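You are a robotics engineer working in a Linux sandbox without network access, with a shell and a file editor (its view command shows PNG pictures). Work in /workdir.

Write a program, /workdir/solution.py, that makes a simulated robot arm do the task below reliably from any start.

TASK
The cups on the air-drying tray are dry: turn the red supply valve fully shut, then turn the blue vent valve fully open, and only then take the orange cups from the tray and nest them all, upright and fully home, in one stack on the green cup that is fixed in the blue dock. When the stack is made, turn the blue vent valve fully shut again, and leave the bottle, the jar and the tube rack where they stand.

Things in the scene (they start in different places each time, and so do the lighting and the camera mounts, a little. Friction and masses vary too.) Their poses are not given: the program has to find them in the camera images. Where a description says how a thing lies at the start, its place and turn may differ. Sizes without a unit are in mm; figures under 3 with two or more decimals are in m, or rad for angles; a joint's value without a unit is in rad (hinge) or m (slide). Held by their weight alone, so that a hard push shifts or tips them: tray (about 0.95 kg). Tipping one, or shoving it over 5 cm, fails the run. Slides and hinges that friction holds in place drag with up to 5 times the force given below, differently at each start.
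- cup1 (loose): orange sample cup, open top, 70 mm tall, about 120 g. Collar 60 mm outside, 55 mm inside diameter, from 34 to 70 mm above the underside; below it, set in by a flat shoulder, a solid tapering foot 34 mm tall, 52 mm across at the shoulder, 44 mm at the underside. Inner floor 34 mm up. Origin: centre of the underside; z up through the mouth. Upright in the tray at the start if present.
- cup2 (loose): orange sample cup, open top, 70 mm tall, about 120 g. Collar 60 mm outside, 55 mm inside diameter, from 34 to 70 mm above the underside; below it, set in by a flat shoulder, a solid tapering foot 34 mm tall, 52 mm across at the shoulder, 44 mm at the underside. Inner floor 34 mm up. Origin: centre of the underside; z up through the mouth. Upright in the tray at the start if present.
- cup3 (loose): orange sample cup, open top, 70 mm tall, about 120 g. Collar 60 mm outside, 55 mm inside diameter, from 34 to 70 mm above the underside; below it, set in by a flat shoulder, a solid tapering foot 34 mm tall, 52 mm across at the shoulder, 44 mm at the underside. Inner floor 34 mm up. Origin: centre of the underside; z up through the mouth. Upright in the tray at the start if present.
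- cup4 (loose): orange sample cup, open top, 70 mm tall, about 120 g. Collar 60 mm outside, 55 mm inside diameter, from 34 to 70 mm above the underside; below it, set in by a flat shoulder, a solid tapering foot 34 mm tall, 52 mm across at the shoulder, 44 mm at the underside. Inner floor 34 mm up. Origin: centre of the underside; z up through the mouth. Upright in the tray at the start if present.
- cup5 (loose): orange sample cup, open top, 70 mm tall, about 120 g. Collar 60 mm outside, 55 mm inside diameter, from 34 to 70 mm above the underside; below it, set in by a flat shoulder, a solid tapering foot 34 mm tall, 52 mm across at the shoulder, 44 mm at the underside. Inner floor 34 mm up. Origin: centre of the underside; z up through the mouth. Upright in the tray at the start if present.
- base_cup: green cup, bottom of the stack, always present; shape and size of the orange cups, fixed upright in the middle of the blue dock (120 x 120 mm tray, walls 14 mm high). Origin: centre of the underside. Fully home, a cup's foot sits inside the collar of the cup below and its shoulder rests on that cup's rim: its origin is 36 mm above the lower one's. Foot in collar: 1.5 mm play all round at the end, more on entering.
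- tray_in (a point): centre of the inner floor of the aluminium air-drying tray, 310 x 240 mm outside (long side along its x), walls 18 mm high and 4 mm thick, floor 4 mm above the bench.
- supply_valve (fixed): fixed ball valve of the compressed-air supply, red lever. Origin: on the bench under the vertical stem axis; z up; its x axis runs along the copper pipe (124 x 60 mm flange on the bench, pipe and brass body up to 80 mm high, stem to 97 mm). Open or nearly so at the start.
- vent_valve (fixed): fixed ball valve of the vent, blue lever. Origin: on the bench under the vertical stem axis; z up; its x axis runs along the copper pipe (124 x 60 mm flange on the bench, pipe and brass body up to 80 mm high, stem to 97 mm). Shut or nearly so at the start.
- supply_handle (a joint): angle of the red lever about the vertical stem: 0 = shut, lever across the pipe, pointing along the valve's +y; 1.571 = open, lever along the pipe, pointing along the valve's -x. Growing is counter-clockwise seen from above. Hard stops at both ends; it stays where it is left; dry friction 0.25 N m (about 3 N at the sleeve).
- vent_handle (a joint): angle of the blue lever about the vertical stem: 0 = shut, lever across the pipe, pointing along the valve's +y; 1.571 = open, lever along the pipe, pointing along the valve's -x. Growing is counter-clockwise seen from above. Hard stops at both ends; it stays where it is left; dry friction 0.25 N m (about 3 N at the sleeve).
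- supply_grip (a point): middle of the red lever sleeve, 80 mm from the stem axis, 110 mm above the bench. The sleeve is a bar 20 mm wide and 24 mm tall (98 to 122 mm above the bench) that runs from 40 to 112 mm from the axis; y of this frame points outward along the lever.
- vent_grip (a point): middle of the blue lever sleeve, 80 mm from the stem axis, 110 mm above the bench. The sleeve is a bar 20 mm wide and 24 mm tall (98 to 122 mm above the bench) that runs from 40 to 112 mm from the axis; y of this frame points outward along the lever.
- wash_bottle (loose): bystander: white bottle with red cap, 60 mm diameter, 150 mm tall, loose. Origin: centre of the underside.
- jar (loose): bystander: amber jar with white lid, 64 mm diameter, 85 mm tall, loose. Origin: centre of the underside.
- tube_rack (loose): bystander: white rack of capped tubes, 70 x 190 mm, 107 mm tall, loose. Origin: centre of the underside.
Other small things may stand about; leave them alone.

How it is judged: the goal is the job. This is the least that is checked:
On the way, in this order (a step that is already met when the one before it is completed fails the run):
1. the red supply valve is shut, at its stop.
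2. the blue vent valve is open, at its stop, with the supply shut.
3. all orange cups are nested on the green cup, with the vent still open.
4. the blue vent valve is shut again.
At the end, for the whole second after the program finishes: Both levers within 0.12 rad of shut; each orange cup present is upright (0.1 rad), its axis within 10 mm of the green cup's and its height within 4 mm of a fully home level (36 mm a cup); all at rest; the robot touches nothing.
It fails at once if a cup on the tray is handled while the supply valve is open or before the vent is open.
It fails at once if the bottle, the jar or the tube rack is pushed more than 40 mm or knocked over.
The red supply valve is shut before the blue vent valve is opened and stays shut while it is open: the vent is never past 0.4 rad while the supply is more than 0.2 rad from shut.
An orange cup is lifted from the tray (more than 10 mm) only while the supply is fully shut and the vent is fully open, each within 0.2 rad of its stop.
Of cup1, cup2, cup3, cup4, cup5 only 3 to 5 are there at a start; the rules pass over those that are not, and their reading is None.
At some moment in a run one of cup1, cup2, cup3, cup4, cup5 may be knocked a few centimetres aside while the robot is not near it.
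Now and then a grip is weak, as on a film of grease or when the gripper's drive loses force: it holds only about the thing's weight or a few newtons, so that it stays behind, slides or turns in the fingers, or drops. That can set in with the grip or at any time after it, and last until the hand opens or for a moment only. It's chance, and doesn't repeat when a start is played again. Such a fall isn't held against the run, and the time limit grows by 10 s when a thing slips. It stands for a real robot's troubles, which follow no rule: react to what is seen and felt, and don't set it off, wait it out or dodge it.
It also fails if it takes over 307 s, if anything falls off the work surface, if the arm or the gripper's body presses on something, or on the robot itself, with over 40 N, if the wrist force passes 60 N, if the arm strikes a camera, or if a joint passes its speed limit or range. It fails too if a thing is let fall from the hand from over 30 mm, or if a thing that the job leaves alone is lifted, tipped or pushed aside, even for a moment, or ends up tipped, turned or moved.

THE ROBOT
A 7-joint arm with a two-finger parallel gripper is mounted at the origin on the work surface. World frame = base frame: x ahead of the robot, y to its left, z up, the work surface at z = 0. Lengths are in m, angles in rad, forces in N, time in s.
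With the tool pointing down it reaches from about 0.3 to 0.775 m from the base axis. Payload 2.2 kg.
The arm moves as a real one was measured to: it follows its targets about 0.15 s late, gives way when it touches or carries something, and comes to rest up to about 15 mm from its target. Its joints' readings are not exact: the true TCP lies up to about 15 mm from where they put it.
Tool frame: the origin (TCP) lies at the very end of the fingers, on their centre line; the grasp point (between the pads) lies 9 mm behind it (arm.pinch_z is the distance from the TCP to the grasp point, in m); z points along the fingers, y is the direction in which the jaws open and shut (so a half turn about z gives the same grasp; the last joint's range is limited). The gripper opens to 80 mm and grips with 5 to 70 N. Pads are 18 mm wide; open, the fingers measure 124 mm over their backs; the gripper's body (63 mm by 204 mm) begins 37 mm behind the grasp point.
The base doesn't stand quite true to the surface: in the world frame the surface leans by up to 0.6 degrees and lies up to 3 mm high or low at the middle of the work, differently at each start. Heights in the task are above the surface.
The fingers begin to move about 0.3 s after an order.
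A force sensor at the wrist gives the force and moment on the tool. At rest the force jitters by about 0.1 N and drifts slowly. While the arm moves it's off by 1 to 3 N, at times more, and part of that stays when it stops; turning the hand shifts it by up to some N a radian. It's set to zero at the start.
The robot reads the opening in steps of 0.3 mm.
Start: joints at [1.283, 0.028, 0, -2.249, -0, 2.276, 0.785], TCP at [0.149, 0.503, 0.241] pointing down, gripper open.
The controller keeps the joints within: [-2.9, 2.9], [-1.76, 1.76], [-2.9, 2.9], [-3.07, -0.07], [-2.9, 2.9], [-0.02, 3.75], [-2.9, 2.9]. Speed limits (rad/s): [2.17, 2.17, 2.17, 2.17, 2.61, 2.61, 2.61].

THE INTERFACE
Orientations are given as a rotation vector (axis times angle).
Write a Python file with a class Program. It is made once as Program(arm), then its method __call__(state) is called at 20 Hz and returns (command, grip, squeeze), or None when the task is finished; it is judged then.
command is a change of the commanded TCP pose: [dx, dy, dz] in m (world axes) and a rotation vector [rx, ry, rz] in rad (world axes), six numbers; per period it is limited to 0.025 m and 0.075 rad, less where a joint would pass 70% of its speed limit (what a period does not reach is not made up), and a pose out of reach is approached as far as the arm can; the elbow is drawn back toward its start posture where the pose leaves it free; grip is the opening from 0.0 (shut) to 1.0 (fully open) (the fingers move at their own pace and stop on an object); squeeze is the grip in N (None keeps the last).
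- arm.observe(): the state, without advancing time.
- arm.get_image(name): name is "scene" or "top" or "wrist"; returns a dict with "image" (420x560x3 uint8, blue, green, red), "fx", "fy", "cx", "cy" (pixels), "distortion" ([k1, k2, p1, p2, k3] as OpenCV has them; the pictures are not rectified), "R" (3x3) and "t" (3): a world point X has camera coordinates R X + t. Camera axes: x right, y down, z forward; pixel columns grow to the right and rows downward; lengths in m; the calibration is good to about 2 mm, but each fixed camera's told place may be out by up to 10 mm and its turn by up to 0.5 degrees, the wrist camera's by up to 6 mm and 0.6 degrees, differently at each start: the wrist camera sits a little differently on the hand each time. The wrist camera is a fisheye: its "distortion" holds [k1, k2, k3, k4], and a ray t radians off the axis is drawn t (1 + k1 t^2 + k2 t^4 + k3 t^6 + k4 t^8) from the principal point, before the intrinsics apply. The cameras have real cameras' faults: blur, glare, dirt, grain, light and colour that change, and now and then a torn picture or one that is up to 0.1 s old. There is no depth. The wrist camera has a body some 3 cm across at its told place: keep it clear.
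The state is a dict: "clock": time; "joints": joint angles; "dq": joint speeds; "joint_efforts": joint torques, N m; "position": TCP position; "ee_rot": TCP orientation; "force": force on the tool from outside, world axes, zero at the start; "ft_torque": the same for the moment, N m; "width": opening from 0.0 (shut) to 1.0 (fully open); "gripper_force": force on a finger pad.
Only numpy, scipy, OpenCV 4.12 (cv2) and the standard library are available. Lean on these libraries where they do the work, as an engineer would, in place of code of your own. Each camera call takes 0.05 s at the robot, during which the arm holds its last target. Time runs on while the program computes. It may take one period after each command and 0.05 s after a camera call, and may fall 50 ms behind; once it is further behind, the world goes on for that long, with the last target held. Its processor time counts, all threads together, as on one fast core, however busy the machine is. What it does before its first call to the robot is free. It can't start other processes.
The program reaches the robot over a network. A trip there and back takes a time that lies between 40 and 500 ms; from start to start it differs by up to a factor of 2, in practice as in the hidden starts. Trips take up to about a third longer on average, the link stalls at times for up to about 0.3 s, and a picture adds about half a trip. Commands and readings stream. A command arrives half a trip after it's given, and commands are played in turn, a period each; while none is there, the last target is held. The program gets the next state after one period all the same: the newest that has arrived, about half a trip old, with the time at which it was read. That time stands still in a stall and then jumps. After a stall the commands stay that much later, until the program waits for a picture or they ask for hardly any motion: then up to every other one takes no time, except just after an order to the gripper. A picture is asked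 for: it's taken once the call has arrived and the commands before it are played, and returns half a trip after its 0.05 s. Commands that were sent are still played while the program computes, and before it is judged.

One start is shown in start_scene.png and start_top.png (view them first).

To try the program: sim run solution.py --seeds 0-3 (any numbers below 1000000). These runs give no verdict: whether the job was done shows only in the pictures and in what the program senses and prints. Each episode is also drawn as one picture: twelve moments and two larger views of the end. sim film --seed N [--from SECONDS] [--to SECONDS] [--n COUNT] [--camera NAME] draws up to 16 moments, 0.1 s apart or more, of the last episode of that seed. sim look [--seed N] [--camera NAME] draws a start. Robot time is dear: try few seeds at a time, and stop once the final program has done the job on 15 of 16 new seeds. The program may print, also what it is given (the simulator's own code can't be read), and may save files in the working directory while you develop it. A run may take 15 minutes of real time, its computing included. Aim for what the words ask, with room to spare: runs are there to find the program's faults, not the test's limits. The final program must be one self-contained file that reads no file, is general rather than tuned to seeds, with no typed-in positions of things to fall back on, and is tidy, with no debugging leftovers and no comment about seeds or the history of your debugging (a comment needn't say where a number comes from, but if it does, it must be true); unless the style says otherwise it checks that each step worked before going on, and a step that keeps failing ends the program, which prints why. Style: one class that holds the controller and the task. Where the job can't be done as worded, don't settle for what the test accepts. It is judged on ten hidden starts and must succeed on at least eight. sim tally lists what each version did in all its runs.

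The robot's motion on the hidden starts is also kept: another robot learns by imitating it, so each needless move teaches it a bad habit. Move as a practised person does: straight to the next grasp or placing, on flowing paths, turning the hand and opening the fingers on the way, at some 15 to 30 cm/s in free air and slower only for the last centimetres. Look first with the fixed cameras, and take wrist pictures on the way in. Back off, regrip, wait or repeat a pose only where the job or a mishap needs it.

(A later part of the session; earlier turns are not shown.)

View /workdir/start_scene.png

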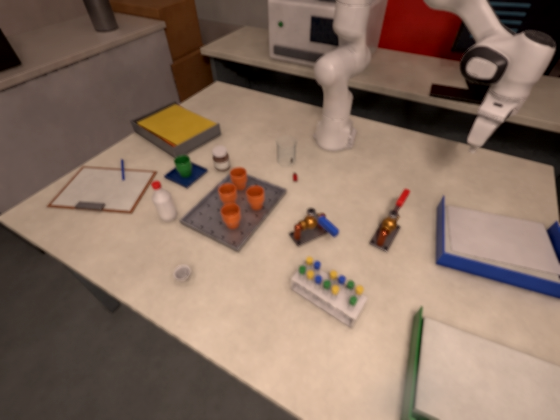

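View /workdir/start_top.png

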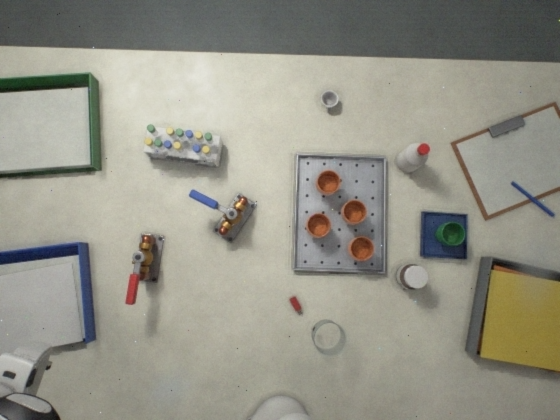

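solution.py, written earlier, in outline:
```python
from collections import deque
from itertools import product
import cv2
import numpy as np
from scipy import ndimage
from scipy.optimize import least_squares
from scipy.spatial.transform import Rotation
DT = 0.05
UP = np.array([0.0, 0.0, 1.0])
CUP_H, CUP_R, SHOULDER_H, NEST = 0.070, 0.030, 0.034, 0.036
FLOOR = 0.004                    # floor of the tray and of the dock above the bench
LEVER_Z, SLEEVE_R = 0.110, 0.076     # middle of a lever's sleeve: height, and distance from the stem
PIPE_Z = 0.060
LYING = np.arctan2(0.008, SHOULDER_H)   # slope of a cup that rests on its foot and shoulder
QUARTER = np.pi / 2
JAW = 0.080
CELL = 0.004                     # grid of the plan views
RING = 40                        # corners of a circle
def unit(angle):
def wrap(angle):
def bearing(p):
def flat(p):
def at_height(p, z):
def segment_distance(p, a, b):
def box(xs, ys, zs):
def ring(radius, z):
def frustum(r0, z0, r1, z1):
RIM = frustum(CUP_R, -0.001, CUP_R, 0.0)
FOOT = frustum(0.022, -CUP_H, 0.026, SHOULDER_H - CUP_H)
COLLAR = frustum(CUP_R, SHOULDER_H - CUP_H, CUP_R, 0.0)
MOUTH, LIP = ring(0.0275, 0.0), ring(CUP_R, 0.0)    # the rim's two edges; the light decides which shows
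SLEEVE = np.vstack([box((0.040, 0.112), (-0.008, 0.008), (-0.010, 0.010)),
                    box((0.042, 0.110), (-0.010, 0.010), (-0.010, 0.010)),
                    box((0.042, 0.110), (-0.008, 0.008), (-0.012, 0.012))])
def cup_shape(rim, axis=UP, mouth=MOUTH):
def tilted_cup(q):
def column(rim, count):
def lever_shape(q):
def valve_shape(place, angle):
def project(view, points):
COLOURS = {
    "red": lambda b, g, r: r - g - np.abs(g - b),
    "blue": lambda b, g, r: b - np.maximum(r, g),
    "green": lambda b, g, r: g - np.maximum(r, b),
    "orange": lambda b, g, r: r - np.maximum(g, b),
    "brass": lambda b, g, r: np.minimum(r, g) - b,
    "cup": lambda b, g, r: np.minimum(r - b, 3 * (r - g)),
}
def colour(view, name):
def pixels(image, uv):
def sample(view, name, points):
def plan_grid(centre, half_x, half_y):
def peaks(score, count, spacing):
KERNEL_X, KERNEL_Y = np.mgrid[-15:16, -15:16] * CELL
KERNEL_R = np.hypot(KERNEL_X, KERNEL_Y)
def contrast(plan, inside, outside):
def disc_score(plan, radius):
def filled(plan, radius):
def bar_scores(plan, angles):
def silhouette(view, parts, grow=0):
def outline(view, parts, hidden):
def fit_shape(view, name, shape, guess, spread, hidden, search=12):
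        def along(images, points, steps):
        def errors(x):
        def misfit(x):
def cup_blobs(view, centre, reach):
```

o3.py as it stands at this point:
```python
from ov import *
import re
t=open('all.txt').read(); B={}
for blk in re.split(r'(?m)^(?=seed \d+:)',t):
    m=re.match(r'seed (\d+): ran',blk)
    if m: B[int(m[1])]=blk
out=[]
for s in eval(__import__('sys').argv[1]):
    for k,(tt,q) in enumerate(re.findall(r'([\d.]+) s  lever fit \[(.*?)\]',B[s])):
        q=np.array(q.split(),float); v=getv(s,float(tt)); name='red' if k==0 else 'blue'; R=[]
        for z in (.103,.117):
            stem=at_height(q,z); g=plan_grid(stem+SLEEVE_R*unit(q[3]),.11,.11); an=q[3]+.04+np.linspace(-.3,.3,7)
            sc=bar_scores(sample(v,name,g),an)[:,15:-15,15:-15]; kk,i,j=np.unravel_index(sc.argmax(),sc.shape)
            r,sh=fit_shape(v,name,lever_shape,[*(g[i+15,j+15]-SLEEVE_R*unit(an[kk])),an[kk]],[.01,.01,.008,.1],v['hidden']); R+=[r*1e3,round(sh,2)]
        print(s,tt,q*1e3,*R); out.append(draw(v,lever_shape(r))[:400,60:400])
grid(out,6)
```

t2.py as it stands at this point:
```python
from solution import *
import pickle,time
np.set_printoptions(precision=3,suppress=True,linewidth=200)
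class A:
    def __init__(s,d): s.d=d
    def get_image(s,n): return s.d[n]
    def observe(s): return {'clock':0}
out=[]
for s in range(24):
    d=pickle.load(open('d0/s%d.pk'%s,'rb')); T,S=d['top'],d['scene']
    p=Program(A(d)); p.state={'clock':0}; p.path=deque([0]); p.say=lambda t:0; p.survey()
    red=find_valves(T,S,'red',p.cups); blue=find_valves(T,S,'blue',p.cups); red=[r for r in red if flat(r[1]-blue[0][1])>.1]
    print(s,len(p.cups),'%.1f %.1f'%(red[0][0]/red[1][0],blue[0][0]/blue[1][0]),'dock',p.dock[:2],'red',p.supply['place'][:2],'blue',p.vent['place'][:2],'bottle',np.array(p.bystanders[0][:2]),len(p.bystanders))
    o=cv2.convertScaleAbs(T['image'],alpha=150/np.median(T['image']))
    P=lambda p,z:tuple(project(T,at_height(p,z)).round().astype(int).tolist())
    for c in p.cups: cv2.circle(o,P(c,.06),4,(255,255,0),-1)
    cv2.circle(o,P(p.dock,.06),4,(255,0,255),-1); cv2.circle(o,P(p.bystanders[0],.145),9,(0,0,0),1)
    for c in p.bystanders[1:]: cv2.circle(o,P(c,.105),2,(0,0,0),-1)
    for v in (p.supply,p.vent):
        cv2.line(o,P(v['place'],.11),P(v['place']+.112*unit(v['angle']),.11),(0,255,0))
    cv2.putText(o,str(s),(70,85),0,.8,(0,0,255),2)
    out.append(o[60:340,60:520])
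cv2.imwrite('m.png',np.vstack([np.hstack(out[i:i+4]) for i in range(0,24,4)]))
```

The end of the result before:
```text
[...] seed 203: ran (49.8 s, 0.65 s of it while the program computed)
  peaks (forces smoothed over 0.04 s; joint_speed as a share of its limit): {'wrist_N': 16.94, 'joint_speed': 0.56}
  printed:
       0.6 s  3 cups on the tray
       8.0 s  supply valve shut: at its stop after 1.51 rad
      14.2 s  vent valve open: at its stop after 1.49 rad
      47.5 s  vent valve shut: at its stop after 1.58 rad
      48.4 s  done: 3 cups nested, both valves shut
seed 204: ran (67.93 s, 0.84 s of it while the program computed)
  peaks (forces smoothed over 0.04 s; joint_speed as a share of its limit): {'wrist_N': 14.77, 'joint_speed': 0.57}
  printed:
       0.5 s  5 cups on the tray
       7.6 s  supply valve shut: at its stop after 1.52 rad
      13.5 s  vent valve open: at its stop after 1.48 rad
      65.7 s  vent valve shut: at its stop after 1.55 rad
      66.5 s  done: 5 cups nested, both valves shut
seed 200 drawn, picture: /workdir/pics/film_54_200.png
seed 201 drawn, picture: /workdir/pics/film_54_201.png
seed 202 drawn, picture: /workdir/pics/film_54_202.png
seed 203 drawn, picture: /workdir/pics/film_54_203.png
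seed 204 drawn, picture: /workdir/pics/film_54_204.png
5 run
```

```bash
cd /workdir && sim run solution.py --seeds 205-210 | tee -a final.txt | grep -v "is nested"
```

```text
seed 205: ran (49.12 s, 0.36 s of it while the program computed)
  peaks (forces smoothed over 0.04 s; joint_speed as a share of its limit): {'wrist_N': 15.86, 'joint_speed': 0.54}
  printed:
       0.5 s  3 cups on the tray
       8.0 s  supply valve shut: at its stop after 1.40 rad
      14.0 s  vent valve open: at its stop after 1.56 rad
      46.9 s  vent valve shut: at its stop after 1.55 rad
      47.7 s  done: 3 cups nested, both valves shut
seed 206: ran (63.13 s, 0.92 s of it while the program computed)
  peaks (forces smoothed over 0.04 s; joint_speed as a share of its limit): {'wrist_N': 24.69, 'joint_speed': 0.57}
  printed:
       0.5 s  4 cups on the tray
       8.1 s  supply valve shut: at its stop after 1.47 rad
      14.6 s  vent valve open: at its stop after 1.55 rad
      55.6 s  the vent lever stands after 0.15 rad and may not be at its stop
      60.9 s  vent valve shut: at its stop after 1.57 rad
      61.7 s  done: 4 cups nested, both valves shut
seed 207: ran (62.09 s, 0.57 s of it while the program computed)
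  peaks (forces smoothed over 0.04 s; joint_speed as a share of its limit): {'wrist_N': 15.91, 'joint_speed': 0.56}
  printed:
       0.4 s  5 cups on the tray
       7.6 s  supply valve shut: at its stop after 1.43 rad
      13.2 s  vent valve open: at its stop after 1.45 rad
      59.9 s  vent valve shut: at its stop after 1.54 rad
      60.7 s  done: 5 cups nested, both valves shut
seed 208: ran (63.65 s, 0.51 s of it while the program computed)
  peaks (forces smoothed over 0.04 s; joint_speed as a share of its limit): {'wrist_N': 14.63, 'joint_speed': 0.56}
  printed:
       0.4 s  5 cups on the tray
       7.9 s  supply valve shut: at its stop after 1.52 rad
      13.8 s  vent valve open: at its stop after 1.50 rad
      61.4 s  vent valve shut: at its stop after 1.57 rad
      62.3 s  done: 5 cups nested, both valves shut
seed 209: ran (47.73 s, 0.69 s of it while the program computed)
  peaks (forces smoothed over 0.04 s; joint_speed as a share of its limit): {'wrist_N': 16.62, 'joint_speed': 0.56}
  printed:
       0.5 s  3 cups on the tray
       8.3 s  supply valve shut: at its stop after 1.56 rad
      14.1 s  vent valve open: at its stop after 1.46 rad
      45.5 s  vent valve shut: at its stop after 1.57 rad
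      46.4 s  done: 3 cups nested, both valves shut
seed 210: ran (21.21 s, 0.48 s of it while the program computed)
  peaks (forces smoothed over 0.04 s; joint_speed as a share of its limit): {'wrist_N': 16.31, 'joint_speed': 0.64}
  printed:
       0.5 s  6 cups on the tray
       7.9 s  supply valve shut: at its stop after 1.40 rad
      14.6 s  missed the vent lever
      17.0 s  missed the vent lever
      18.4 s  missed the vent lever
      19.8 s  missed the vent lever
      19.8 s  stopped: the vent valve could not be turned to its stop
seed 205 drawn, picture: /workdir/pics/film_60_205.png
seed 206 drawn, picture: /workdir/pics/film_60_206.png
seed 207 drawn, picture: /workdir/pics/film_60_207.png
seed 208 drawn, picture: /workdir/pics/film_60_208.png
seed 209 drawn, picture: /workdir/pics/film_60_209.png
seed 210 drawn, picture: /workdir/pics/film_60_210.png
6 run
```

View /workdir/pics/film_60_210.png

```bash
cd /workdir && cat probe.py; sim film --seed 206 --from 52 --to 57 --n 12 --camera wrist; sim tally | tail -6
```

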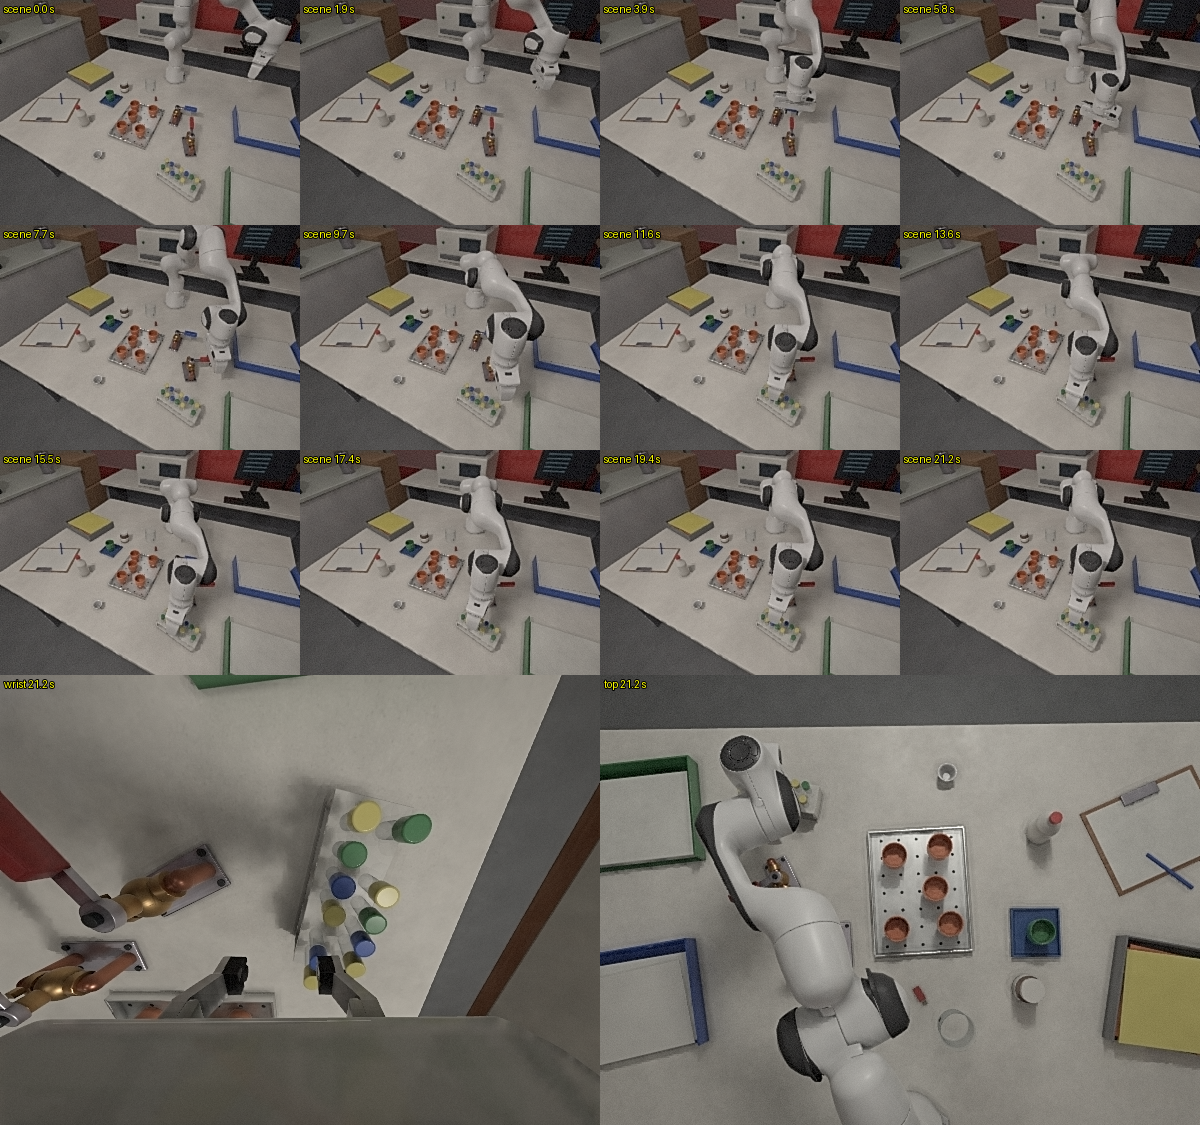

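```text
import numpy as np, cv2, pickle, time, os
class Program:
    def __init__(s, arm):
        s.arm=arm
    def __call__(s, st):
        d={'st':st}; T=[]
        for n in ('top','scene','wrist'):
            d[n]=s.arm.get_image(n); T.append(s.arm.observe()['clock'])
        os.makedirs('d0',exist_ok=True)
        k='%d'%(time.time_ns()%10**11//1000)
        print(k,T)
        pickle.dump(d,open('d0/%s.pk'%k,'wb'))
        return None
picture: /workdir/pics/part_2_206.png
version 10, dev.py: 2 runs, on seeds 11-12; peak wrist force 21 N, highest fall 86 mm, largest shift of a thing to be left alone 0 mm
version 11, dev.py: 2 runs, on seeds 12,23; peak wrist force 53 N, highest fall 85 mm, largest shift of a thing to be left alone 0 mm
version 12, dev.py: 2 runs, on seeds 12,23; peak wrist force 20 N, highest fall 75 mm, largest shift of a thing to be left alone 0 mm
version 13, solution.py: 4 runs, on seeds 100-103; peak wrist force 23 N, highest fall 0 mm, largest shift of a thing to be left alone 0 mm
version 14, dev.py: 1 runs, on seeds 102; peak wrist force 19 N, highest fall 0 mm, largest shift of a thing to be left alone 0 mm
version 15, solution.py as it stands: 11 runs, on seeds 200-210; peak wrist force 25 N, highest fall 0 mm, largest shift of a thing to be left alone 0 mm
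```

```bash
cd /workdir && sim run probe.py --seeds 210,24-47 > pr.txt; python3 - <<'P'
import re,os
t=open('pr.txt').read()
for blk in re.split(r'(?m)^(?=seed \d+:)',t):
    m=re.match(r'seed (\d+):',blk); k=re.search(r'(\d+) \[',blk)
    if m and k: os.rename('d0/%s.pk'%k[1],'d0/s%s.pk'%m[1])
P
sed -i 's/for s in range(24):/import sys\nSEEDS=eval(sys.argv[1])\nfor s in SEEDS:/; s/^cv2.imwrite.*/while len(out)%5: out.append(out[0]*0)\ncv2.imwrite("m.png",np.vstack([np.hstack(out[i:i+5]) for i in range(0,len(out),5)]))/' t2.py; python3 t2.py "[210]+list(range(24,48))" | cut -c1-130
```

View /workdir/m.png

View /workdir/pics/part_2_206.png

```text
210 6 68.1 1.0 dock [ 0.438 -0.332] red [0.585 0.269] blue [0.748 0.35 ] bottle [ 0.698 -0.356] 6
24 5 128.4 103.0 dock [ 0.57 -0.28] red [0.645 0.289] blue [0.365 0.301] bottle [ 0.714 -0.248] 13
25 4 186.6 337.8 dock [ 0.498 -0.384] red [0.598 0.18 ] blue [0.491 0.373] bottle [ 0.654 -0.324] 13
26 4 657.5 48.4 dock [ 0.502 -0.244] red [0.449 0.37 ] blue [0.581 0.241] bottle [ 0.714 -0.3  ] 13
27 3 101.5 97.1 dock [ 0.602 -0.244] red [0.63  0.232] blue [0.388 0.298] bottle [ 0.722 -0.268] 13
28 5 124.9 127.7 dock [ 0.478 -0.336] red [0.513 0.193] blue [0.521 0.333] bottle [ 0.69  -0.332] 13
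29 3 123.8 31.4 dock [ 0.538 -0.412] red [0.453 0.346] blue [0.636 0.241] bottle [ 0.698 -0.308] 13
30 4 865.1 45.4 dock [ 0.574 -0.308] red [0.617 0.265] blue [0.424 0.369] bottle [ 0.69  -0.336] 13
31 4 172.5 8.3 dock [ 0.51 -0.22] red [0.473 0.385] blue [0.61  0.304] bottle [ 0.702 -0.324] 13
32 5 526.0 62.9 dock [ 0.546 -0.236] red [0.457 0.35 ] blue [0.636 0.253] bottle [ 0.75  -0.324] 13
33 4 375.0 9.5 dock [ 0.53  -0.432] red [0.653 0.243] blue [0.434 0.288] bottle [ 0.758 -0.344] 13
34 3 254.9 131.0 dock [ 0.534 -0.356] red [0.537 0.222] blue [0.365 0.257] bottle [ 0.69  -0.328] 13
35 4 127.0 103.7 dock [ 0.486 -0.26 ] red [0.366 0.336] blue [0.55  0.252] bottle [ 0.706 -0.324] 13
36 3 479.7 29.4 dock [ 0.554 -0.432] red [0.493 0.358] blue [0.625 0.129] bottle [ 0.73  -0.344] 13
37 4 333.4 31.7 dock [ 0.514 -0.22 ] red [0.573 0.257] blue [0.354 0.272] bottle [ 0.69  -0.284] 13
38 3 61.6 76.5 dock [ 0.57  -0.396] red [0.629 0.122] blue [0.36  0.305] bottle [ 0.686 -0.304] 13
39 3 318.6 356.3 dock [ 0.558 -0.252] red [0.456 0.386] blue [0.592 0.337] bottle [ 0.698 -0.276] 13
40 5 78.4 13.5 dock [ 0.478 -0.228] red [0.397 0.373] blue [0.616 0.237] bottle [ 0.678 -0.344] 13
41 4 38.3 28.1 dock [ 0.566 -0.32 ] red [0.682 0.216] blue [0.453 0.333] bottle [ 0.75  -0.264] 13
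42 5 138.7 75.6 dock [ 0.486 -0.34 ] red [0.441 0.19 ] blue [0.636 0.285] bottle [ 0.706 -0.26 ] 13
43 5 689.0 4.7 dock [ 0.55  -0.304] red [0.684 0.198] blue [0.472 0.385] bottle [ 0.722 -0.32 ] 10
44 3 15.5 1.3 dock [ 0.482 -0.308] red [ 0.401 -0.611] blue [0.526 0.316] bottle [ 0.706 -0.308] 13
45 5 121.6 51.0 dock [ 0.502 -0.276] red [0.513 0.342] blue [0.593 0.209] bottle [ 0.702 -0.316] 13
46 5 47.0 219.8 dock [ 0.538 -0.428] red [0.558 0.2  ] blue [0.703 0.23 ] bottle [ 0.65  -0.368] 7
47 4 184.4 271.1 dock [ 0.554 -0.208] red [0.634 0.308] blue [0.432 0.309] bottle [ 0.67  -0.292] 13
```

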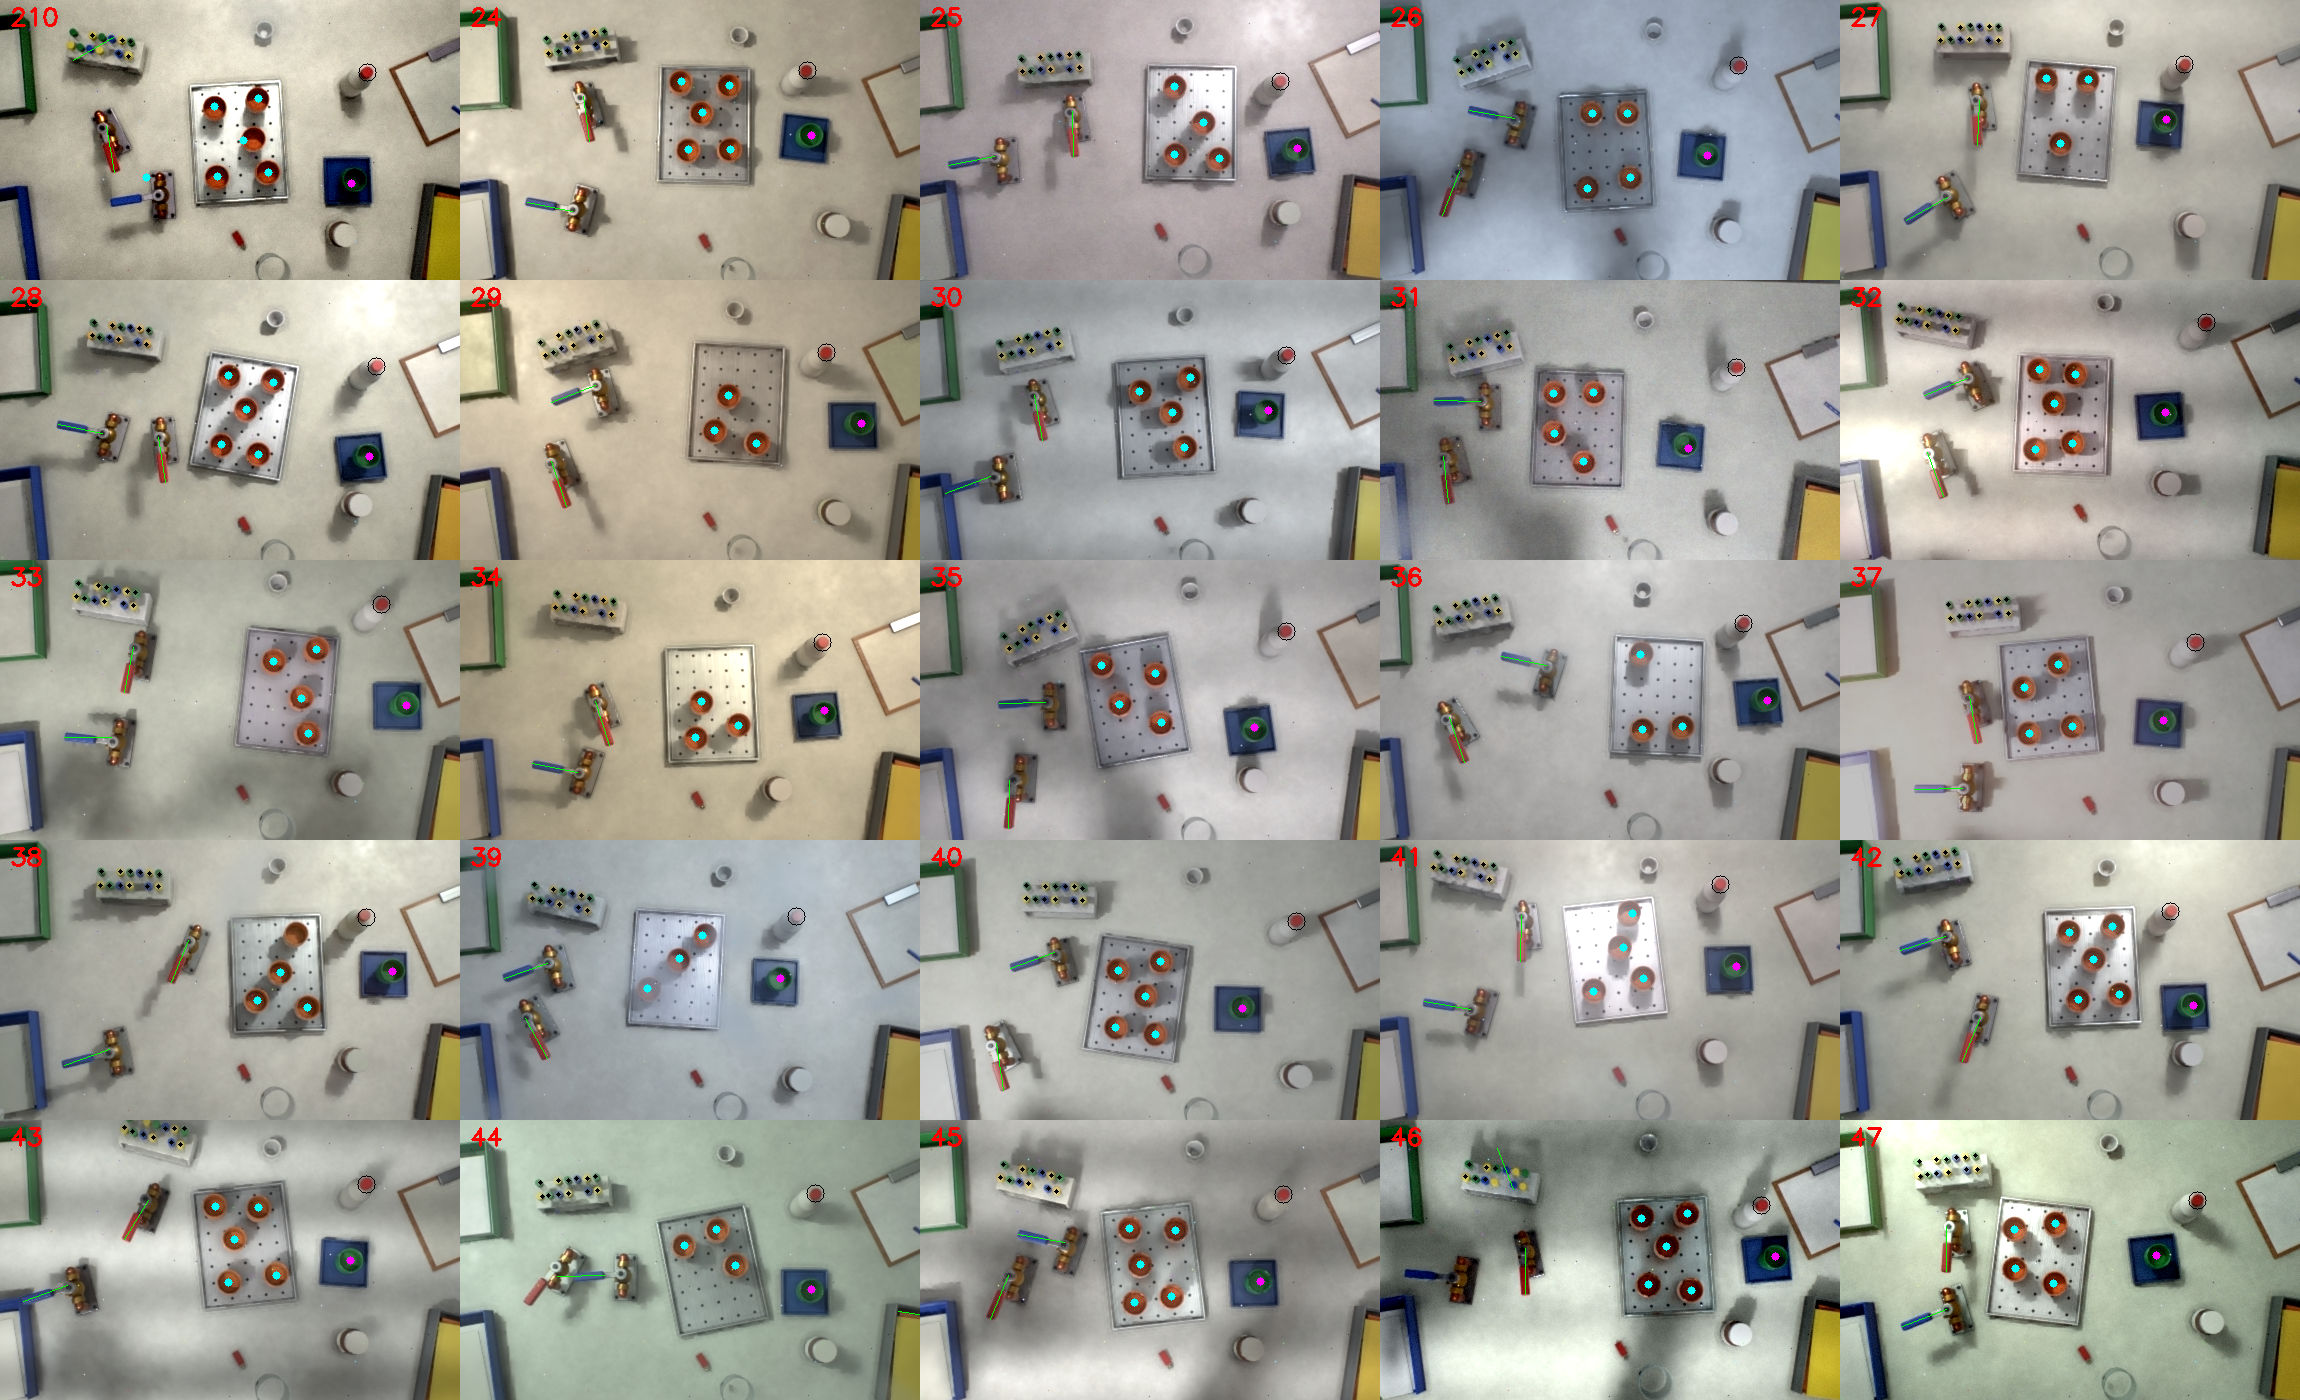

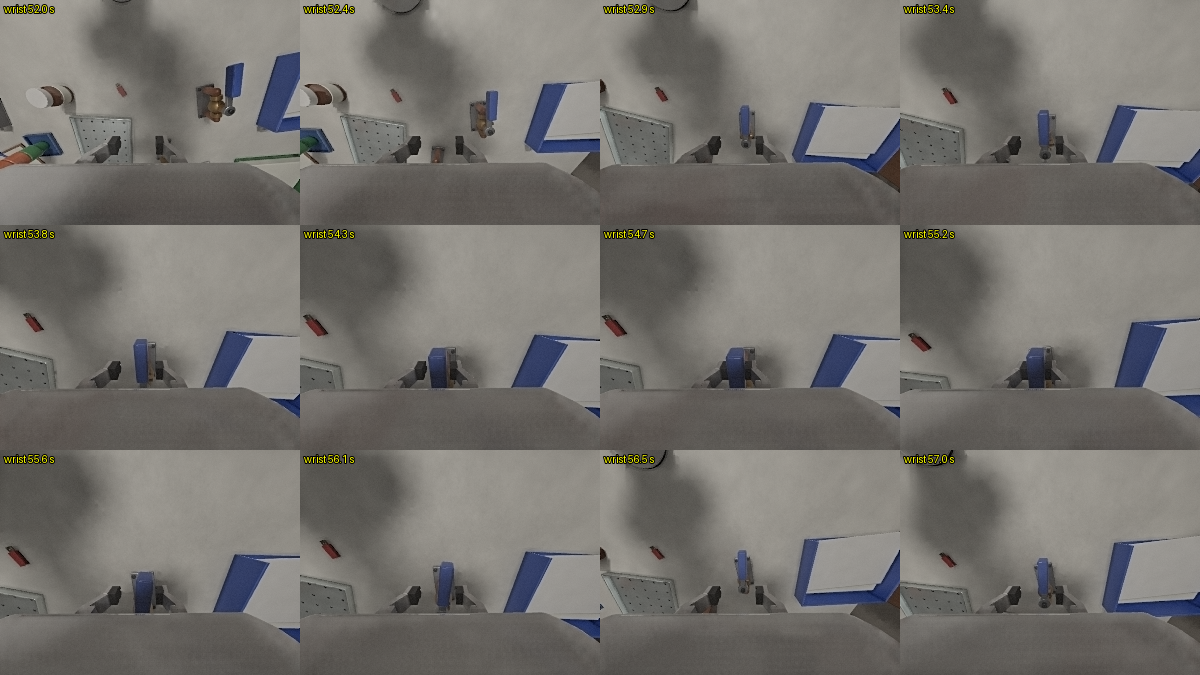

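```bash
cd /workdir && cat > t9.py <<'P'
from solution import *
import pickle,sys
np.set_printoptions(precision=3,suppress=True,linewidth=200)
out=[]
for s in (210,38,44,46):
    d=pickle.load(open('d0/s%d.pk'%s,'rb')); T,S=d['top'],d['scene']; print('==',s,np.median(T['image'],axis=(0,1)),np.median(S['image'],axis=(0,1)))
    middle=.059*UP; patch = box(*[np.linspace(-0.012, 0.012, 4)] * 2, [middle[2]])
    above=sample(T,'orange',WORK+middle); score=disc_score(above,.028); solid=nearby_best(filled(above,.019),.006); sec=nearby_best(filled(sample(S,'orange',WORK+middle),.017))
    for ij in peaks(score,9,.06): print(WORK[ij][:2],np.array([score[ij],solid[ij],sec[ij],sample(T,'brass',WORK[ij]+patch).mean()/sample(T,'orange',WORK[ij]+patch).mean()]))
    cups=find_cups(T,S,[])
    for n in('red','blue'): print(n,[('%.1e'%a,b[:2],round(c,1)) for a,b,c in find_valves(T,S,n,cups)[:4]])
    out.append(np.hstack([cv2.resize(v['image'][60:360,60:520],None,fx=1.3,fy=1.3) for v in (T,S)]))
cv2.imwrite('m.png',np.vstack([np.hstack(out[:2]),np.hstack(out[2:])]))
P
python3 t9.py
```

View /workdir/m.png

```text
== 210 [24. 26. 27.] [ 81.  92. 106.]
[ 0.47  -0.124] [0.618 0.407 0.455 0.134]
[0.462 0.004] [0.599 0.407 0.406 0.144]
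[ 0.554 -0.088] [0.579 0.317 0.388 0.158]
[ 0.658 -0.104] [0.565 0.313 0.361 0.111]
[0.638 0.008] [0.565 0.317 0.336 0.118]
[0.522 0.264] [0.365 0.12  0.011 0.035]
[0.386 0.14 ] [0.224 0.001 0.036 0.306]
[ 0.718 -0.384] [0.191 0.017 0.013 0.041]
[0.45 0.14] [0.183 0.    0.025 0.411]
red [('3.4e-03', array([0.585, 0.269]), np.float64(3.3)), ('5.0e-05', array([ 0.665, -0.318]), np.float64(5.4)), ('2.2e-05', array([ 0.393, -0.631]), np.float64(1.4)), ('6.9e-06', array([0.435, 0.243]), np.float64(0.2))]
blue [('5.0e-05', array([0.748, 0.35 ]), np.float64(5.2)), ('4.9e-05', array([0.751, 0.238]), np.float64(0.3)), ('4.1e-05', array([0.711, 0.222]), np.float64(0.3)), ('1.9e-05', array([0.824, 0.218]), np.float64(2.1))]
== 38 [103. 109. 109.] [134. 158. 165.]
[ 0.474 -0.18 ] [0.256 0.223 0.144 0.511]
[ 0.49  -0.052] [0.243 0.239 0.169 0.409]
[ 0.562 -0.112] [0.234 0.206 0.093 0.523]
[ 0.662 -0.152] [0.197 0.175 0.062 0.647]
[0.57  0.152] [0.153 0.025 0.    0.007]
[ 0.414 -0.548] [0.086 0.024 0.007 0.652]
[ 0.314 -0.024] [0.083 0.004 0.002 0.006]
[0.322 0.296] [0.066 0.014 0.073 1.005]
[0.386 0.308] [0.059 0.024 0.033 0.995]
red [('2.8e-04', array([0.629, 0.122]), np.float64(2.8)), ('4.5e-06', array([ 0.401, -0.607]), np.float64(1.4)), ('1.7e-07', array([ 0.649, -0.25 ]), np.float64(5.4)), ('9.0e-08', array([ 0.633, -0.446]), np.float64(3.5))]
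blue [('3.0e-04', array([0.36 , 0.305]), np.float64(1.9)), ('4.0e-06', array([ 0.598, -0.416]), np.float64(1.6)), ('3.9e-06', array([0.82 , 0.206]), np.float64(2.1)), ('3.7e-06', array([0.744, 0.338]), np.float64(5.2))]
== 44 [137. 150. 138.] [124. 139. 161.]
[ 0.55 -0.12] [0.207 0.202 0.253 0.41 ]
[ 0.642 -0.076] [0.206 0.213 0.247 0.375]
[0.602 0.008] [0.205 0.209 0.253 0.374]
[ 0.722 -0.332] [0.09  0.031 0.005 0.017]
[0.494 0.388] [0.081 0.007 0.    0.014]
[ 0.314 -0.028] [0.056 0.001 0.    0.023]
[0.498 0.16 ] [0.053 0.012 0.01  0.802]
[ 0.402 -0.548] [0.053 0.046 0.038 1.594]
[0.574 0.3  ] [0.052 0.004 0.072 0.846]
red [('2.2e-04', array([0.548, 0.319]), np.float64(2.4)), ('1.7e-06', array([ 0.401, -0.611]), np.float64(1.4)), ('1.1e-07', array([ 0.725, -0.414]), np.float64(3.5)), ('1.0e-07', array([ 0.583, -0.466]), np.float64(0.3))]
blue [('6.7e-05', array([0.526, 0.316]), np.float64(4.7)), ('5.0e-05', array([0.526, 0.164]), np.float64(1.6)), ('1.4e-06', array([0.799, 0.234]), np.float64(2.3)), ('1.2e-06', array([0.79 , 0.316]), np.float64(3.1))]
== 46 [29. 31. 30.] [64. 84. 99.]
[ 0.642 -0.092] [0.726 0.72  0.745 0.012]
[ 0.47  -0.104] [0.695 0.575 0.722 0.079]
[ 0.65  -0.208] [0.681 0.588 0.763 0.061]
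[ 0.566 -0.152] [0.667 0.606 0.766 0.077]
[ 0.454 -0.212] [0.659 0.575 0.696 0.11 ]
[0.498 0.2  ] [0.294 0.022 0.    0.045]
[0.518 0.36 ] [0.263 0.208 0.    0.429]
[0.454 0.372] [0.215 0.162 0.    0.527]
[0.59  0.204] [0.162 0.006 0.046 0.483]
red [('3.5e-03', array([0.558, 0.2  ]), np.float64(3.1)), ('7.5e-05', array([ 0.376, -0.607]), np.float64(1.2)), ('5.7e-05', array([ 0.692, -0.438]), np.float64(2.1)), ('3.7e-07', array([ 0.669, -0.438]), np.float64(3.5))]
blue [('3.8e-05', array([0.703, 0.23 ]), np.float64(0.3)), ('3.4e-05', array([0.796, 0.274]), np.float64(3.7)), ('1.7e-05', array([0.776, 0.206]), np.float64(2.1)), ('8.5e-06', array([0.664, 0.198]), np.float64(0.5))]
```

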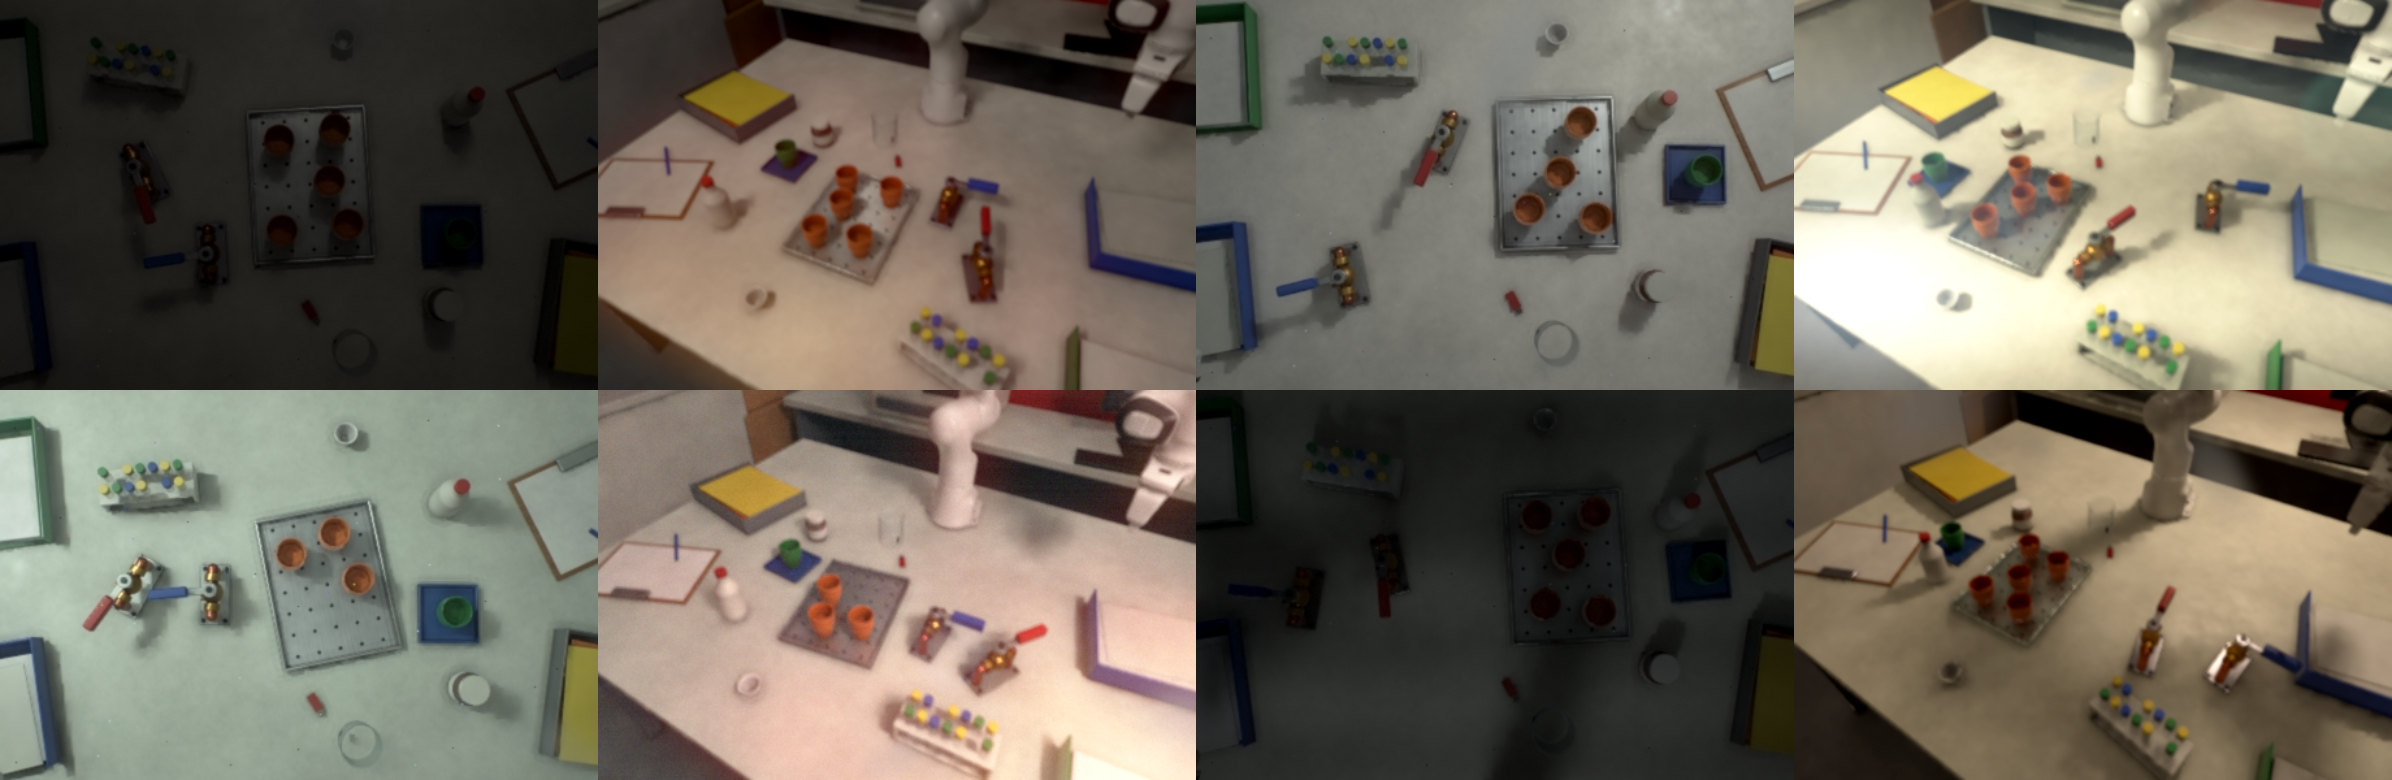

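```bash
cd /workdir && cat > t10.py <<'P'
from solution import *
import pickle,sys
np.set_printoptions(precision=2,suppress=True,linewidth=250)
for s in list(range(48))+[210]:
    d=pickle.load(open('d0/s%d.pk'%s,'rb')); T,S=d['top'],d['scene']
    middle=.059*UP
    above=sample(T,'orange',WORK+middle); score=disc_score(above,.028); solid=nearby_best(filled(above,.019),.006)
    side=filled(sample(S,'orange',WORK+middle),.017); sec=nearby_best(side,.026)
    t=np.minimum(score,solid*1.3); P=peaks(t*(sec+.05),12,.07)
    rt=np.median([t[ij] for ij in P[:3]]); rs=np.median([sec[ij] for ij in P[:3]]); tray=np.median([WORK[ij] for ij in P[:3]],axis=0)
    P=sorted([ij for ij in P if flat(WORK[ij]-tray)<.4],key=lambda ij:-t[ij]/rt-sec[ij]/rs)
    print(s,'%.2f %.2f'%(rt,rs),' '.join('%.2f/%.2f(%d)'%(t[ij]/rt,sec[ij]/rs,100*flat(WORK[ij]-tray)) for ij in P[:8]))
P
python3 t10.py
```

```text
0 0.20 0.27 1.01/1.00(15) 0.83/1.11(2) 1.00/0.90(9) 0.18/0.10(38) 0.18/0.10(37) 0.18/0.10(37) 0.18/0.10(38) 0.18/0.10(37)
1 0.26 0.57 1.00/1.00(9) 0.95/1.00(9) 1.01/0.92(2) 0.96/0.79(12) 0.17/0.21(20) 0.17/0.21(21) 0.17/0.21(21) 0.17/0.21(21)
2 0.28 0.40 1.00/1.02(0) 0.99/1.00(9) 1.03/0.92(11) 0.99/0.80(17)
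3 0.23 0.34 1.03/0.98(17) 1.00/1.00(8) 0.99/1.00(4) 1.02/0.96(8) 0.23/0.44(34) 0.27/0.32(23) 0.28/0.24(34) 0.15/0.11(27)
4 0.23 0.45 1.05/1.10(8) 1.00/1.00(4) 0.94/0.88(6) 0.94/0.87(15) 0.92/0.66(16) 0.18/0.19(27) 0.18/0.19(28) 0.18/0.19(28)
5 0.24 0.47 1.00/1.06(7) 1.00/1.00(4) 0.97/0.44(14) 0.12/0.27(31) 0.12/0.27(32) 0.12/0.27(32) 0.12/0.27(31) 0.12/0.27(31)
6 0.24 0.41 1.00/1.06(0) 1.01/0.94(9) 0.92/1.00(17) 0.98/0.83(23) 0.94/0.75(14)
7 0.23 0.47 1.00/1.01(0) 1.00/0.99(10) 0.93/1.00(9) 0.15/0.15(23) 0.15/0.15(23) 0.15/0.15(23) 0.15/0.15(23)
8 0.59 0.11 1.06/1.86(6) 1.00/0.97(12) 0.87/1.00(8) 0.87/1.00(8) 0.87/1.00(7) 0.87/1.00(8) 0.87/1.00(8) 0.87/1.00(8)
9 0.18 0.44 1.00/1.01(4) 1.00/0.98(4) 0.98/1.00(9) 1.07/0.86(18) 0.44/0.00(27) 0.44/0.00(27) 0.44/0.00(28) 0.44/0.00(27)
10 0.22 0.55 1.00/1.01(0) 0.99/1.00(11) 1.00/0.98(10) 1.03/0.90(11) 0.22/0.17(26) 0.11/0.18(22) 0.11/0.18(23) 0.11/0.18(22)
11 0.14 0.42 0.97/1.36(7) 1.00/1.00(6) 1.00/0.97(3) 0.18/0.20(34) 0.18/0.20(34) 0.18/0.20(35) 0.18/0.20(35) 0.13/0.02(30)
12 0.22 0.29 0.98/1.09(2) 1.03/1.00(19) 1.00/0.98(7) 1.00/0.93(10) 1.06/0.76(19) 0.12/0.42(31) 0.12/0.42(31) 0.12/0.42(32)
13 0.21 0.29 1.01/1.00(10) 0.99/1.01(9) 1.00/0.95(0) 0.91/1.01(15) 0.19/0.00(33) 0.19/0.00(33) 0.19/0.00(32) 0.19/0.00(33)
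14 0.17 0.39 1.00/1.18(12) 1.03/1.00(2) 0.90/1.10(7) 0.99/1.00(10) 0.70/1.01(17) 0.56/0.05(29) 0.22/0.27(27) 0.22/0.27(28)
15 0.17 0.55 1.15/1.03(10) 1.00/0.91(8) 0.86/1.00(4) 0.18/0.20(35) 0.18/0.20(36) 0.18/0.20(36) 0.18/0.20(35) 0.18/0.20(36)
16 0.23 0.29 1.00/1.06(6) 0.97/1.00(7) 1.02/0.90(6) 1.02/0.47(16) 0.55/0.02(23) 0.55/0.02(24) 0.55/0.02(24) 0.55/0.02(24)
17 0.25 0.46 0.99/1.04(2) 1.03/0.97(9) 1.00/1.00(16) 1.00/1.00(8) 0.97/0.86(21) 0.13/0.17(38) 0.13/0.17(38) 0.13/0.17(39)
18 0.20 0.50 1.04/1.02(10) 0.97/1.00(0) 1.00/0.64(10) 0.98/0.40(12) 0.18/0.13(32) 0.18/0.13(32) 0.18/0.13(33) 0.23/0.00(25)
19 0.22 0.48 1.04/1.11(8) 1.00/0.98(6) 0.97/1.00(4) 1.12/0.73(14)
20 0.22 0.04 1.06/3.70(10) 0.09/3.70(28) 0.09/3.70(29) 0.09/3.70(29) 0.95/1.00(0) 1.00/0.74(10)
21 0.22 0.34 1.00/1.01(6) 0.97/1.00(10) 1.03/0.92(8) 0.91/0.93(17) 0.56/0.00(31) 0.56/0.00(31)
22 0.22 0.34 1.13/0.97(10) 1.00/1.01(0) 0.91/1.00(8)
23 0.13 0.53 1.16/1.00(3) 1.00/1.00(7) 0.48/0.99(6) 0.17/0.89(16) 0.81/0.23(38) 0.81/0.23(38)
24 0.32 0.35 1.06/1.00(7) 1.00/0.96(6) 0.92/1.04(9) 0.92/1.04(9) 0.92/1.04(9) 0.92/1.04(9) 0.92/1.04(9) 0.92/1.04(9)
25 0.20 0.35 1.00/1.18(3) 1.05/1.00(7) 0.77/0.74(8) 0.84/0.62(19)
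26 0.21 0.71 1.00/1.01(0) 0.95/1.00(10) 1.01/0.93(16) 1.02/0.90(18) 0.16/0.11(31) 0.16/0.11(32) 0.16/0.11(32) 0.16/0.11(32)
27 0.23 0.34 1.10/1.03(16) 0.95/1.00(6) 1.00/0.91(4) 0.62/0.01(24)
28 0.38 0.42 1.00/1.11(18) 1.00/1.00(8) 1.01/0.98(1) 0.87/1.03(10) 0.56/1.01(19) 0.56/1.01(19) 0.56/1.01(20) 0.56/1.01(20)
29 0.28 0.24 1.03/1.01(8) 1.00/1.00(7) 0.98/1.00(3)
30 0.25 0.32 0.98/1.05(0) 1.00/1.00(9) 1.03/0.90(9) 1.00/0.79(10) 0.44/0.00(32) 0.44/0.00(32) 0.44/0.00(33) 0.44/0.00(32)
31 0.23 0.35 1.02/1.00(2) 1.00/0.90(8) 0.81/1.06(18) 1.04/0.72(12) 0.30/0.34(39) 0.30/0.34(39) 0.30/0.34(39) 0.30/0.34(39)
32 0.28 0.26 1.00/1.11(7) 1.05/1.00(4) 0.96/0.98(10) 0.94/0.99(11) 0.67/1.09(15) 0.23/0.44(24) 0.05/0.53(36) 0.05/0.53(36)
33 0.23 0.53 1.06/1.03(19) 1.00/1.00(0) 1.00/1.00(0) 1.00/1.00(0) 1.01/0.97(11) 1.02/0.88(10)
34 0.27 0.61 1.00/1.04(6) 1.00/1.00(9) 1.00/1.00(3) 0.13/0.32(30) 0.13/0.32(30) 0.19/0.19(34) 0.19/0.19(34) 0.19/0.19(34)
35 0.26 0.19 1.01/1.33(0) 0.96/1.00(12) 1.00/0.79(13) 0.96/0.68(11) 0.17/0.38(28) 0.17/0.38(27) 0.17/0.38(28) 0.17/0.38(28)
36 0.20 0.30 1.03/1.01(10) 1.00/1.00(0) 0.30/0.88(18)
37 0.21 0.53 0.96/1.09(1) 1.01/1.00(10) 1.00/0.91(10) 1.01/0.88(17) 0.10/0.63(13) 0.10/0.63(13) 0.10/0.63(13) 0.21/0.37(18)
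38 0.24 0.15 1.00/1.14(6) 1.05/1.00(6) 0.96/0.62(7) 0.81/0.42(17) 0.32/0.31(26) 0.32/0.31(26) 0.32/0.31(27)
39 0.11 0.44 1.15/1.06(6) 1.00/1.00(6) 0.10/1.06(17) 0.10/1.06(17) 0.10/1.06(17) 0.10/1.06(16) 0.10/1.06(17) 0.10/1.06(17)
40 0.22 0.46 0.98/1.08(6) 0.96/1.04(16) 1.00/1.00(4) 1.03/0.97(6) 0.95/0.96(16)
41 0.08 0.47 1.21/1.03(3) 1.00/1.00(9) 0.58/0.94(7) 0.58/0.94(7) 0.62/0.89(16) 0.20/0.37(37) 0.20/0.37(37) 0.20/0.37(37)
42 0.25 0.37 1.12/1.00(1) 1.00/1.00(10) 0.76/1.05(15) 0.76/1.00(9) 0.59/0.96(19) 0.15/0.20(33) 0.15/0.20(34)
43 0.23 0.76 0.98/1.05(19) 1.01/1.00(7) 1.00/0.95(3) 0.95/0.98(20) 0.93/0.94(8) 0.42/0.03(23) 0.42/0.03(23) 0.14/0.19(18)
44 0.21 0.25 1.00/1.00(6) 1.00/1.00(8) 1.00/0.97(4) 0.08/0.28(38) 0.08/0.28(38) 0.20/0.03(28) 0.20/0.03(28) 0.20/0.03(28)
45 0.24 0.49 1.08/1.02(12) 1.00/0.93(0) 0.88/1.00(10) 1.16/0.68(10) 0.86/0.92(11) 0.19/0.27(19) 0.19/0.27(19) 0.19/0.27(20)
46 0.68 0.76 1.07/0.98(6) 1.00/1.00(5) 0.98/1.00(7) 1.02/0.95(17) 0.97/0.91(19) 0.20/0.00(37) 0.20/0.00(38) 0.20/0.00(38)
47 0.39 0.45 1.25/1.10(4) 1.00/0.99(9) 0.95/1.00(11) 0.61/0.98(13) 0.10/0.75(26) 0.10/0.24(27) 0.10/0.24(27) 0.10/0.24(28)
210 0.53 0.45 1.00/1.00(0) 1.00/1.00(0) 1.00/1.00(0) 1.00/1.00(0) 1.00/1.00(0) 1.00/1.00(0) 1.00/1.00(0) 1.00/1.00(0)
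```

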